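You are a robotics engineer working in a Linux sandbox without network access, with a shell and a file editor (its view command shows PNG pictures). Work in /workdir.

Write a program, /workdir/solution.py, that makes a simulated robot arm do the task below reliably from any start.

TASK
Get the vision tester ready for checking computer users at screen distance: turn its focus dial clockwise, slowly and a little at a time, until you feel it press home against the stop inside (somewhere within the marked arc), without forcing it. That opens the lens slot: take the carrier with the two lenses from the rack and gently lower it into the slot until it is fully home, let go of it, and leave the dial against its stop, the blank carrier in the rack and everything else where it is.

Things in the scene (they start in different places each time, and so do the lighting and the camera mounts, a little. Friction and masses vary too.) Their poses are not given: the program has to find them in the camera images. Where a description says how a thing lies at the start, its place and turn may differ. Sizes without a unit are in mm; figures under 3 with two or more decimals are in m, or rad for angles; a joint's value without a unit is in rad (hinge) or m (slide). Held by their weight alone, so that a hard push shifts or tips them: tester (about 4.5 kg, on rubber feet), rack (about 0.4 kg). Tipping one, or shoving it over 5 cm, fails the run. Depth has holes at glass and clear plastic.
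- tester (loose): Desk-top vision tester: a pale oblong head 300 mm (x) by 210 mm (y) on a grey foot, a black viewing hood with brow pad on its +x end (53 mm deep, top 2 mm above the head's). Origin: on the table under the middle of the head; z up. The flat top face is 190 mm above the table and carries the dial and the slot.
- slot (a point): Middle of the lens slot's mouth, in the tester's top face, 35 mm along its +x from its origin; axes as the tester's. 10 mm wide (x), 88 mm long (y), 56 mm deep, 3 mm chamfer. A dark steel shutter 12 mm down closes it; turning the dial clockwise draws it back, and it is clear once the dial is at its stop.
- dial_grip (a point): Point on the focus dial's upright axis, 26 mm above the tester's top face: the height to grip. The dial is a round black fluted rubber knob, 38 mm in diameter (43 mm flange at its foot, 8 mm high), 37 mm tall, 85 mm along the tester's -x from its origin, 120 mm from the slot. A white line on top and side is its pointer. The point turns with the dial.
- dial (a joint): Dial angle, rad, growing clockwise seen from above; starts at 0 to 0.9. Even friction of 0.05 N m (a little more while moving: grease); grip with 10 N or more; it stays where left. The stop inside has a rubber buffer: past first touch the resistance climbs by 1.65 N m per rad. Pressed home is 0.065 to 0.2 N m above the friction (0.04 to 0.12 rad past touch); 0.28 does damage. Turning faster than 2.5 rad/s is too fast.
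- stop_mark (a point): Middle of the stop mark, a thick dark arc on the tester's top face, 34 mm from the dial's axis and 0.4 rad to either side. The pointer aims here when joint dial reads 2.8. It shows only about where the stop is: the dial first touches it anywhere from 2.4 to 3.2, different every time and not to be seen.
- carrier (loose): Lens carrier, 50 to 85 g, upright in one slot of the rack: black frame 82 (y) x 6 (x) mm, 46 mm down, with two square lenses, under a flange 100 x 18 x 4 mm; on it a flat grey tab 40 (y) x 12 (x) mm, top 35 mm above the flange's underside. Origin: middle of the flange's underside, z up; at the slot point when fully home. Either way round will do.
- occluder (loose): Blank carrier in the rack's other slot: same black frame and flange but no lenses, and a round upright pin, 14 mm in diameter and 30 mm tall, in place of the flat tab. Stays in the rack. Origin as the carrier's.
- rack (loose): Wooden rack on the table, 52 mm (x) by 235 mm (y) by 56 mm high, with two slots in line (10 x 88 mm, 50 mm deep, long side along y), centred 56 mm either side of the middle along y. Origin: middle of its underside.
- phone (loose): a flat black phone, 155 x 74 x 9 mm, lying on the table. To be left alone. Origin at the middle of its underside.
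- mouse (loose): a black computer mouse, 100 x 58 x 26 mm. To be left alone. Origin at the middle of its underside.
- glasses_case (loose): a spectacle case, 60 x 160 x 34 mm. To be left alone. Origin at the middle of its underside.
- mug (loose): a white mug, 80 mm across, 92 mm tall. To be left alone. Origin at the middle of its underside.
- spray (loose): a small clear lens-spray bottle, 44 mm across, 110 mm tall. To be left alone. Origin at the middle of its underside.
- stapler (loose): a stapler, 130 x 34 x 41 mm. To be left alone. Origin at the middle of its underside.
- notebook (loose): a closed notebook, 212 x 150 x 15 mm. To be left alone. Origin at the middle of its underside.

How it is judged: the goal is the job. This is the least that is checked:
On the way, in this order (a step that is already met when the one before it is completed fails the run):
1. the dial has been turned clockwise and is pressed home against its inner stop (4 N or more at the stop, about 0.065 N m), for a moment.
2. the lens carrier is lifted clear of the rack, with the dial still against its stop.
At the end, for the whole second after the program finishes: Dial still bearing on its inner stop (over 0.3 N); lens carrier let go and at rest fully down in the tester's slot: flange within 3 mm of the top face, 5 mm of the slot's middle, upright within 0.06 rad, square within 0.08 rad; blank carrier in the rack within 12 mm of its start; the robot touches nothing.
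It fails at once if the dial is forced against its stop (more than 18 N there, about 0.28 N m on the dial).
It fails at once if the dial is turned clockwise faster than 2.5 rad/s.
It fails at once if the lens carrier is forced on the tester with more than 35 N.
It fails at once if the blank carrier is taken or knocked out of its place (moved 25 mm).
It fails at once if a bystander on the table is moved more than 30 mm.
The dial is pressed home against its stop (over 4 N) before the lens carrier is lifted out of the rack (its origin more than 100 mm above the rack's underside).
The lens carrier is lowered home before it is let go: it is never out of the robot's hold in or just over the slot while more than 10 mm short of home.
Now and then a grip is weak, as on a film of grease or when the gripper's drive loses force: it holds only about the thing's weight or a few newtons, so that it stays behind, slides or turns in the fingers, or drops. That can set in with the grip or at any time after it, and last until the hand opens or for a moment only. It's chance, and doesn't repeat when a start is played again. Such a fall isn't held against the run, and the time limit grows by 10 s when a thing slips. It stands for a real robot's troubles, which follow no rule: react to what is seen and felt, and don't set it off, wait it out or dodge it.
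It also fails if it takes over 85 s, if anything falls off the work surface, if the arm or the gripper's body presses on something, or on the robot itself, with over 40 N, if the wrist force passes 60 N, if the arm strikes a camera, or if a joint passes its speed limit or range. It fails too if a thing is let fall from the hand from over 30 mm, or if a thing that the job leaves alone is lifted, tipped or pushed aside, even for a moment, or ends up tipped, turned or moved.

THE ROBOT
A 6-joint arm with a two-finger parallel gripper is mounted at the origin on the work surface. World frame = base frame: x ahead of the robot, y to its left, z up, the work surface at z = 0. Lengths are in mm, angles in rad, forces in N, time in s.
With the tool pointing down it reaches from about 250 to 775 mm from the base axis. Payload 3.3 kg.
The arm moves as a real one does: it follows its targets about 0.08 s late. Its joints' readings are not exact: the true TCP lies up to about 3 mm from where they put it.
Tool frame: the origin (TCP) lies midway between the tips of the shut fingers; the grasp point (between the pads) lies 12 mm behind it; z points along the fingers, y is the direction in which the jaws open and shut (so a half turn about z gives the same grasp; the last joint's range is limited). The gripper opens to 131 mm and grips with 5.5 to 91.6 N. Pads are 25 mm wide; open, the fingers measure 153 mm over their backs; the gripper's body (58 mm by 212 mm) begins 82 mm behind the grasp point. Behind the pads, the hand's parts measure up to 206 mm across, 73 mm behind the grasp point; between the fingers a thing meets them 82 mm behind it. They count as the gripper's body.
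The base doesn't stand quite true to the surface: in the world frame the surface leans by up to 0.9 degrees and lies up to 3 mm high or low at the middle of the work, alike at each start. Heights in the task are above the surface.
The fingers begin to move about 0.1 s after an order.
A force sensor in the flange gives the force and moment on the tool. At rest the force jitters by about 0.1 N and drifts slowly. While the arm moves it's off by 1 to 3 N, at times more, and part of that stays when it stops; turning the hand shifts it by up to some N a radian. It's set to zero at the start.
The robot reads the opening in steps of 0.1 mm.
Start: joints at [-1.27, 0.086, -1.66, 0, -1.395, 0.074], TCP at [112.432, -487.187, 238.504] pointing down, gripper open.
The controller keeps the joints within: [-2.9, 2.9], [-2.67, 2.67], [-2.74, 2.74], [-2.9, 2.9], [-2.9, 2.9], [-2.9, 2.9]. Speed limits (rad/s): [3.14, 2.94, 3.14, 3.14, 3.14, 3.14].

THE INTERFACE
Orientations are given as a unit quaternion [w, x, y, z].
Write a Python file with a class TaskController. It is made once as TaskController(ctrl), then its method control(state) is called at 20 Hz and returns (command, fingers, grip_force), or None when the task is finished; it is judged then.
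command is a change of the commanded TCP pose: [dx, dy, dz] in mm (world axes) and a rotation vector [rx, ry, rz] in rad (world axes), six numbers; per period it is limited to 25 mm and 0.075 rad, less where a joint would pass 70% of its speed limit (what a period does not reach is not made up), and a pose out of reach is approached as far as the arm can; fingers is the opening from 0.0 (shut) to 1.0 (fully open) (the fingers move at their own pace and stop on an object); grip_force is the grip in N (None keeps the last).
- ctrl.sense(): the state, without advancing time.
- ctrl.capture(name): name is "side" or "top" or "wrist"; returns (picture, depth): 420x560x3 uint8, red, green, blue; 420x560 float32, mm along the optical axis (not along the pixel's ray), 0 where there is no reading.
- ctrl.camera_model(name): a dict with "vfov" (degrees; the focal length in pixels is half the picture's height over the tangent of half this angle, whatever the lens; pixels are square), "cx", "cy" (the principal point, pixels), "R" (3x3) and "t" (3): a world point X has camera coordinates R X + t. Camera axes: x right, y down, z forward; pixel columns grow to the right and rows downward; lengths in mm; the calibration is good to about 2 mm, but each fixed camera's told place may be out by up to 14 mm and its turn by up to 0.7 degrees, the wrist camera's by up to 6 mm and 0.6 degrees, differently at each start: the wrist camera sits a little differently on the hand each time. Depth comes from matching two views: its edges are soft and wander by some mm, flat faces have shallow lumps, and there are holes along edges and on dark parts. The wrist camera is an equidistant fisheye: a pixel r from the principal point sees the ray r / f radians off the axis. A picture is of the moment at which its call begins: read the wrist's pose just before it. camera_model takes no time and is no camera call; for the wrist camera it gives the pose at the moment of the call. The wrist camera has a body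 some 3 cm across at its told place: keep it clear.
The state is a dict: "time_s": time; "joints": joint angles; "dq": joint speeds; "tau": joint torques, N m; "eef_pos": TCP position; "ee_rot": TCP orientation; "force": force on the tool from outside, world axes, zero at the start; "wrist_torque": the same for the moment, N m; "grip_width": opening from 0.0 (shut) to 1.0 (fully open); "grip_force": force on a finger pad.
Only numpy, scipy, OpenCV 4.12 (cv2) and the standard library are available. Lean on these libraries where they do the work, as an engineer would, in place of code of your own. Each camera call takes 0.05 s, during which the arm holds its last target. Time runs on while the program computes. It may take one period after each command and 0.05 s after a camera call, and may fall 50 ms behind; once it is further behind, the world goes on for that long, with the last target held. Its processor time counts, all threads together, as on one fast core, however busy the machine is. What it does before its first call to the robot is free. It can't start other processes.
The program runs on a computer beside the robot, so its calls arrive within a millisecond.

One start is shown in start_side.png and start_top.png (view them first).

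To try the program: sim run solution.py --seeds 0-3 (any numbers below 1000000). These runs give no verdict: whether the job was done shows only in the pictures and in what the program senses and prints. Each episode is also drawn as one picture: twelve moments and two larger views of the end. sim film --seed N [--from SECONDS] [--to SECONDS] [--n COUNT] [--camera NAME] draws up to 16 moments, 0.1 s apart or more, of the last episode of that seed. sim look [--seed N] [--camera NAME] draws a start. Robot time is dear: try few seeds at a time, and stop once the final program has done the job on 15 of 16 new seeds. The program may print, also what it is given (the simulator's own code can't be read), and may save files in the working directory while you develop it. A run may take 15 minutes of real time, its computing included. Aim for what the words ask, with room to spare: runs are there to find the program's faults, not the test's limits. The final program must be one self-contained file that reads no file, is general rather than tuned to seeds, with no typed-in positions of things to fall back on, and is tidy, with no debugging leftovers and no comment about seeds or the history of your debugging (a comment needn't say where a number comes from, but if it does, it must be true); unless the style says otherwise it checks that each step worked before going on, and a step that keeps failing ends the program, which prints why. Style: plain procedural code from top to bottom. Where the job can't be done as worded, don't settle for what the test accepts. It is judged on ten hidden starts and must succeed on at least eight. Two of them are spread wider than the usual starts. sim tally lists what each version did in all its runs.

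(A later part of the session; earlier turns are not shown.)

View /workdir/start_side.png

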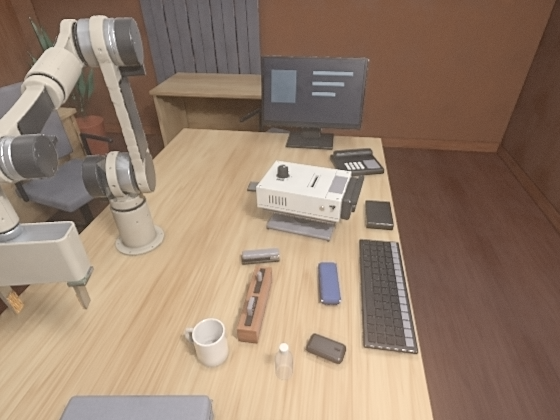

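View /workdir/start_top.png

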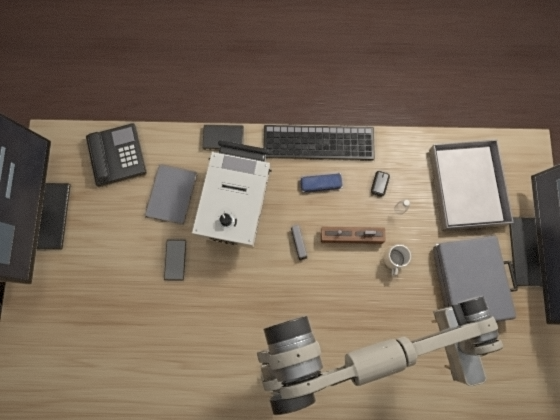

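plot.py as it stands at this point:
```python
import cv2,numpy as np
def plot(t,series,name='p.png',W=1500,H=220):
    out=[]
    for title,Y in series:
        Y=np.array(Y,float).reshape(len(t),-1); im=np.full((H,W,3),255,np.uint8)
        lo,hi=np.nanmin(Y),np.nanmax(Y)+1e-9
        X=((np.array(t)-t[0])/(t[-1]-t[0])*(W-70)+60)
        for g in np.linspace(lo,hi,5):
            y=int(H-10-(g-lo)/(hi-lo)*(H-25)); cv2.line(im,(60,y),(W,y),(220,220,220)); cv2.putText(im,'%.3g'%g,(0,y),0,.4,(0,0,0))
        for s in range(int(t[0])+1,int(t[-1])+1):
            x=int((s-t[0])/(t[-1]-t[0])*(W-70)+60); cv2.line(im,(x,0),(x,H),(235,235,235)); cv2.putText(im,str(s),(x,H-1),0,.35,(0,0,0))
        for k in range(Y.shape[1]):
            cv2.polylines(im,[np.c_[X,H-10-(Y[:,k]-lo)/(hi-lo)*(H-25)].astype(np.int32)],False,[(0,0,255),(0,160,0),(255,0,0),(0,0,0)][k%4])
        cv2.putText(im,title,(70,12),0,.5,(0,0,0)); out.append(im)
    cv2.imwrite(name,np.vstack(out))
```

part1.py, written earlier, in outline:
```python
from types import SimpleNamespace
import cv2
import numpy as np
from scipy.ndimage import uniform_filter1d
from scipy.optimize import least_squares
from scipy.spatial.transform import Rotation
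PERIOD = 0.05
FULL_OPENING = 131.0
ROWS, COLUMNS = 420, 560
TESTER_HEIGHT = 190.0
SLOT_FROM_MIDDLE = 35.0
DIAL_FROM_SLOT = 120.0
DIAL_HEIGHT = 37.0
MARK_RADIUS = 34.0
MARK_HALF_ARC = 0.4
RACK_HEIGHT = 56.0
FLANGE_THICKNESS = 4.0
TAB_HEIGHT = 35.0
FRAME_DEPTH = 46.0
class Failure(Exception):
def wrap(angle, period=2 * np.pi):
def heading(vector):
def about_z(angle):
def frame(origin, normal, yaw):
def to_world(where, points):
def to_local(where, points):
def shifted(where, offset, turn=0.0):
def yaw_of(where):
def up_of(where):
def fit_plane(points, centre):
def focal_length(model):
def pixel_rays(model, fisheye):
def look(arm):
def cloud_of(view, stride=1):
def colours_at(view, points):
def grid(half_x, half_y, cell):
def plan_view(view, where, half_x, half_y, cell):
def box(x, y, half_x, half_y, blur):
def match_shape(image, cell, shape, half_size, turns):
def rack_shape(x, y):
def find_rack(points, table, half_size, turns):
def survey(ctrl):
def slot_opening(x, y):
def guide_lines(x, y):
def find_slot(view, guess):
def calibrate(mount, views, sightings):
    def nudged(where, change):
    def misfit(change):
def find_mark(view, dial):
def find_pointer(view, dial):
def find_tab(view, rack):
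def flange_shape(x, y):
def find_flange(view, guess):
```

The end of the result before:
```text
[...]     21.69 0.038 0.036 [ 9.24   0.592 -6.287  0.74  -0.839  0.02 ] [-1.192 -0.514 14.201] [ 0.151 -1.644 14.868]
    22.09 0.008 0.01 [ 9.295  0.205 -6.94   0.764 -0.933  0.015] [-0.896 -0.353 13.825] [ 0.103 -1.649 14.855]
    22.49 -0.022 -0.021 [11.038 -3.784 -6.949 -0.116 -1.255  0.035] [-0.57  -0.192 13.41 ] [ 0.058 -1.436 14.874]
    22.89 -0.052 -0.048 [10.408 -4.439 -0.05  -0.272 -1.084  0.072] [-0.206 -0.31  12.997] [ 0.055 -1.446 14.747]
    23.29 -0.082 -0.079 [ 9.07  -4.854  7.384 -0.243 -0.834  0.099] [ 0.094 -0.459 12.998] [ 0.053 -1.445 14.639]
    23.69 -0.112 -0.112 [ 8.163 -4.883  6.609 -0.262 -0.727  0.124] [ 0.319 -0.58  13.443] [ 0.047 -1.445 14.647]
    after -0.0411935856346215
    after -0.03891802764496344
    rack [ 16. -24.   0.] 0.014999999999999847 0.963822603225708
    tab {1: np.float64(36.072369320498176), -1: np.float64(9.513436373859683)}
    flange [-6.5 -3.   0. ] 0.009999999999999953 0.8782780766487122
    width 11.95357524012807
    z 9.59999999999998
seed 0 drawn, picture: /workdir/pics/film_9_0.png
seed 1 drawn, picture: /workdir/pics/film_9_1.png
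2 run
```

```bash
cd /workdir; cat > v6.py <<'E'
import pickle,numpy as np,glob,sys
from plot import *
d='d/r'+sys.argv[1]; t0,t1=float(sys.argv[2]),float(sys.argv[3])
L,D=pickle.load(open(d+'/log.pkl','rb'))
L=[l for l in L if t0<=l['time_s']<=t1]
g=lambda k:np.array([l[k] for l in L])
plot(g('time_s'),[('F',g('force')),('M',g('wrist_torque')),('Mz',g('wrist_torque')[:,2]),('err',np.clip(g('eef_pos')-g('target'),-4,4)),('z',g('eef_pos')[:,2]),('grip',np.c_[g('grip_force'),np.clip(g('grip_width')*131,0,45)])],H=190)
V=[pickle.load(open(f,'rb')) for f in sorted(glob.glob(d+'/v*'))]
V=[v for v in V if t0<=v['t']<=t1][-12:]
ims=[]
for v in V:
    im=v['picture'][...,::-1].copy(); cv2.putText(im,'%.1f'%v['t'],(5,400),0,.8,(0,255,255),2); ims.append(im)
while len(ims)%3: ims.append(ims[0]*0)
cv2.imwrite('m.png',np.vstack([np.hstack(ims[i:i+3]) for i in range(0,len(ims),3)]))
E
python3 v6.py 3286 26 50
```

View /workdir/m.png

View /workdir/p.png

View /workdir/pics/film_9_1.png

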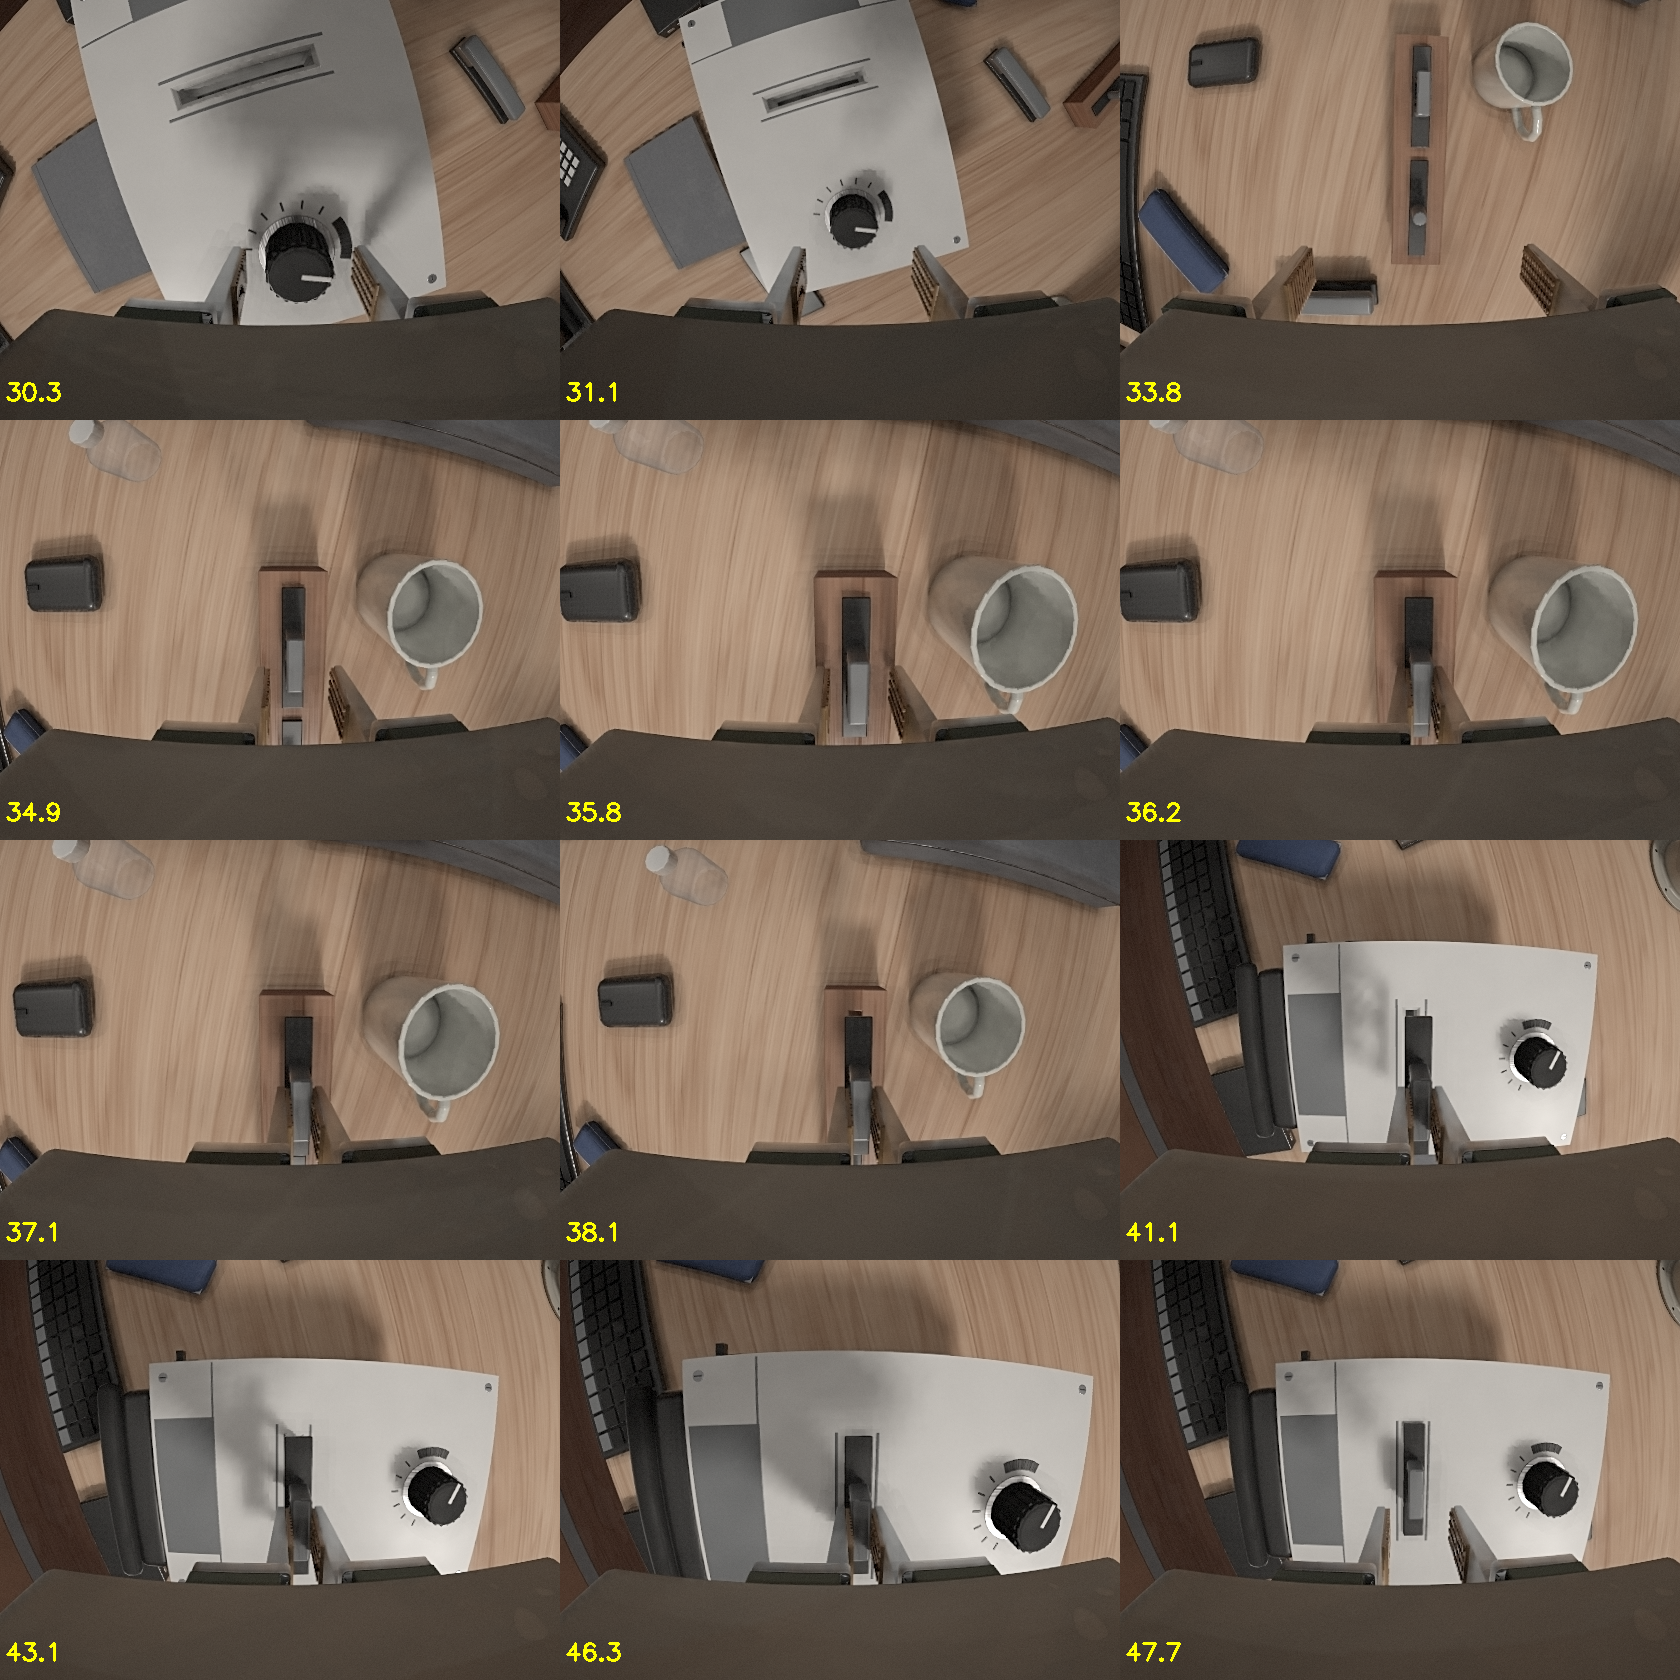

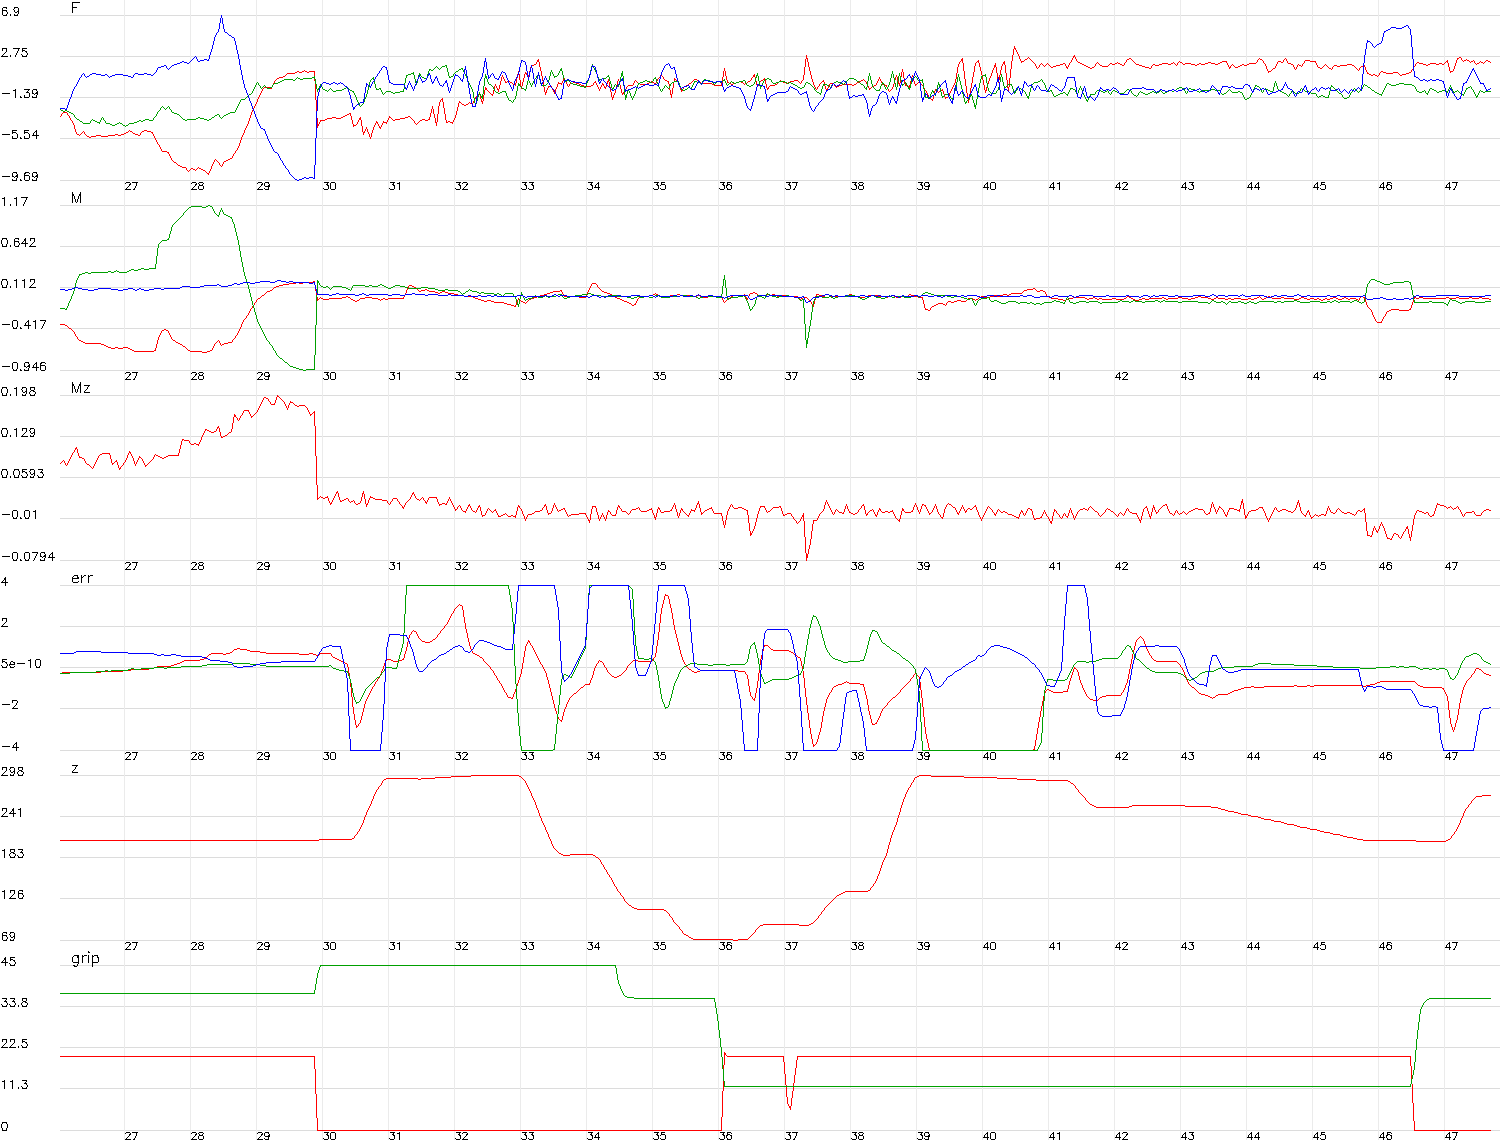

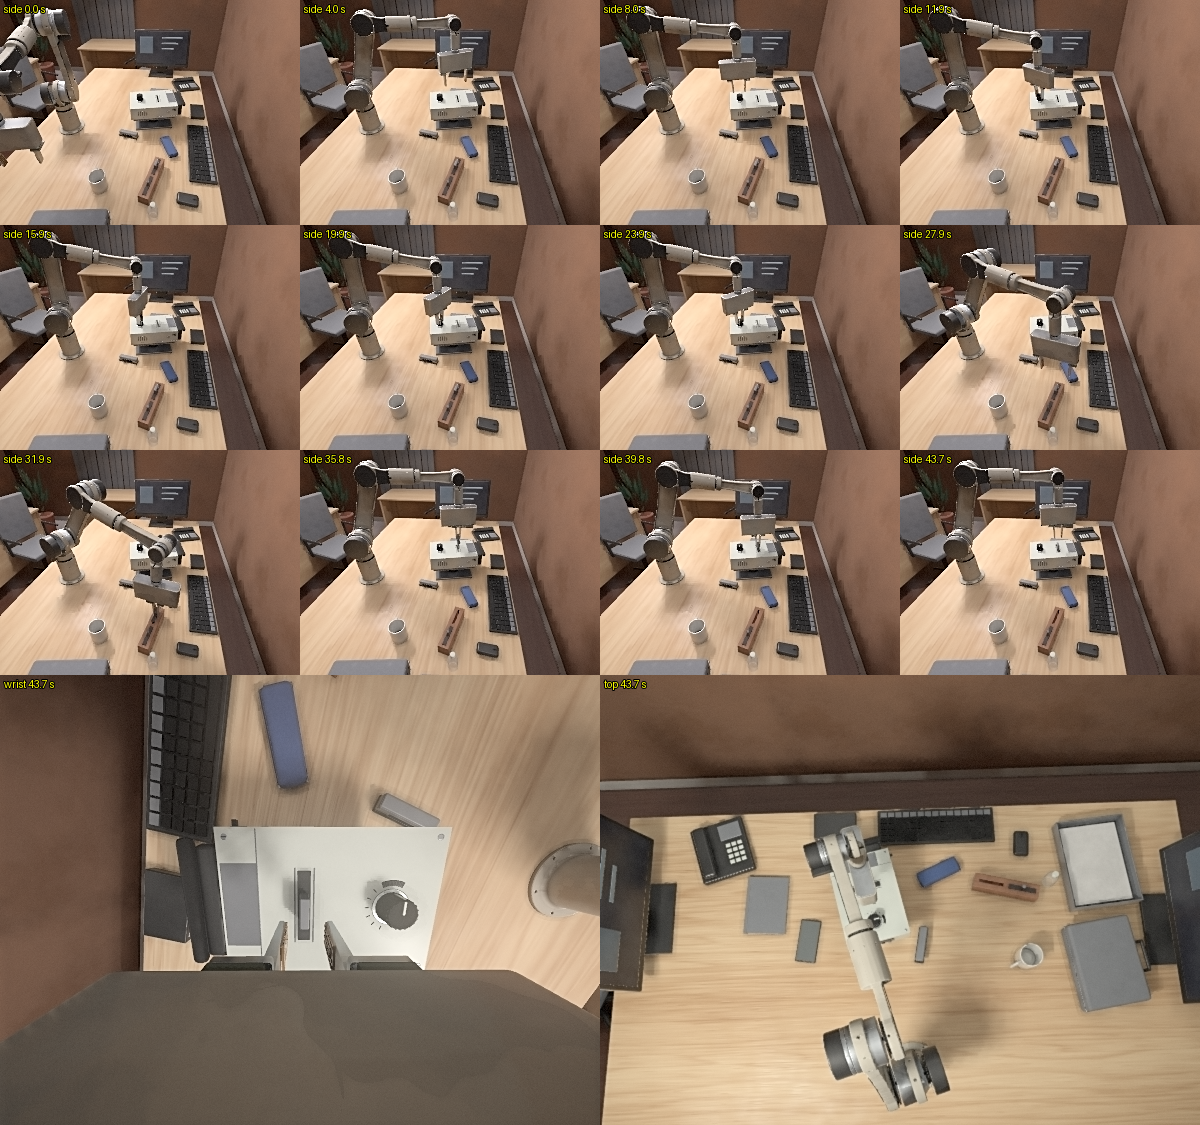

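```bash
cd /workdir; cat > ld.py <<'E'
import pickle,glob,numpy as np
from types import SimpleNamespace
np.set_printoptions(precision=3,suppress=True,linewidth=200)
def load(i,pr):
    d='d/r%s'%i; L,D=pickle.load(open(d+'/log.pkl','rb'))
    V=[SimpleNamespace(**pickle.load(open(f,'rb'))) for f in sorted(glob.glob(d+'/v*'))]
    r=pr(V[0].lens,True)
    for v in V: v.rays=r
    return V,L,D
E
cat > v7.py <<'E'
from part1 import *
from ld import *
rows=[]
for i in (3286,6937):
    V,L,D=load(i,pixel_rays); row=[]
    for v in (V[-7],V[-6],V[-5],V[-4],V[-2]):
        p=to_local(v.hand,cloud_of(v)); p=p[(abs(p[:,1])<3.5)]
        im=np.full((450,400,3),255,np.uint8)
        for g in range(-60,80,10): cv2.line(im,(0,200+g*4),(400,200+g*4),(220,220,220)); cv2.line(im,(120+g*4,0),(120+g*4,450),(220,220,220))
        for q in p: cv2.circle(im,(int(120+q[0]*4),int(200+q[2]*4)),1,(0,0,0))
        cv2.putText(im,'%.1f'%v.t,(5,440),0,.8,(0,0,255),2); row.append(im)
    rows.append(np.hstack(row))
    import io,contextlib
    for v in V[-22:-10]:
        try:
            with contextlib.redirect_stdout(io.StringIO()): s=find_slot(v,D['slot'])
            print(round(v.t,1),round(yaw_of(s)-yaw_of(D['slot']),4),to_local(D['slot'],s.pos),find_pointer(v,D['dial']))
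        except Failure as e: print(e)
cv2.imwrite('m.png',np.vstack(rows))
E
python3 v7.py
```

View /workdir/m.png

```text
25.7 0.0 [-0.089 -0.702 -1.055] -1.7711596840986856
26.1 0.0 [-0.089 -0.802 -1.077] -1.7993851372939018
26.5 0.0 [-0.089 -0.502 -1.092] -1.8315734218907322
26.9 0.0 [-0.089 -0.802 -1.091] -1.858395271639566
27.3 0.0 [-0.089 -0.502 -1.086] -1.8899160716259777
27.7 0.0 [-0.089 -0.502 -1.071] -1.921393124958881
28.1 0.0 [-0.089 -0.802 -1.105] -1.9525179247687932
28.5 0.0 [-0.089 -0.502 -1.105] -1.9785945112780086
28.9 0.0 [-0.089 -0.802 -1.08 ] -2.0064727511614473
29.3 0.0 [-0.389 -0.802 -1.063] -2.0391805812890897
30.3 0.0 [-0.389 -0.802 -1.106] -1.974061856992505
31.1 0.0 [-0.495 -0.601 -0.463] -1.9747441705063113
20.1 -0.001 [ 0.149 -0.467 -0.322] -1.3766504734301315
20.5 -0.001 [ 0.149 -0.467 -0.329] -1.4038343949541505
20.9 -0.001 [ 0.149 -0.467 -0.287] -1.4335339796605007
21.3 -0.002 [ 0.103 -0.502 -0.308] -1.467047198674976
21.7 -0.002 [ 0.102 -0.502 -0.276] -1.4999983689865972
22.1 -0.002 [ 0.102 -0.502 -0.292] -1.526344527456681
22.5 -0.002 [ 0.102 -0.502 -0.257] -1.5565587508132732
22.9 -0.002 [ 0.103 -0.402 -0.309] -1.5840184087706306
23.3 -0.002 [ 0.103 -0.402 -0.311] -1.6149262506182887
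23.7 -0.002 [ 0.103 -0.402 -0.332] -1.6482897606713163
24.6 -0.002 [ 0.102 -0.502 -0.297] -1.5770833273896314
25.5 0.0 [ 0.102 -0.302 -0.292] -1.5748077693999731
```

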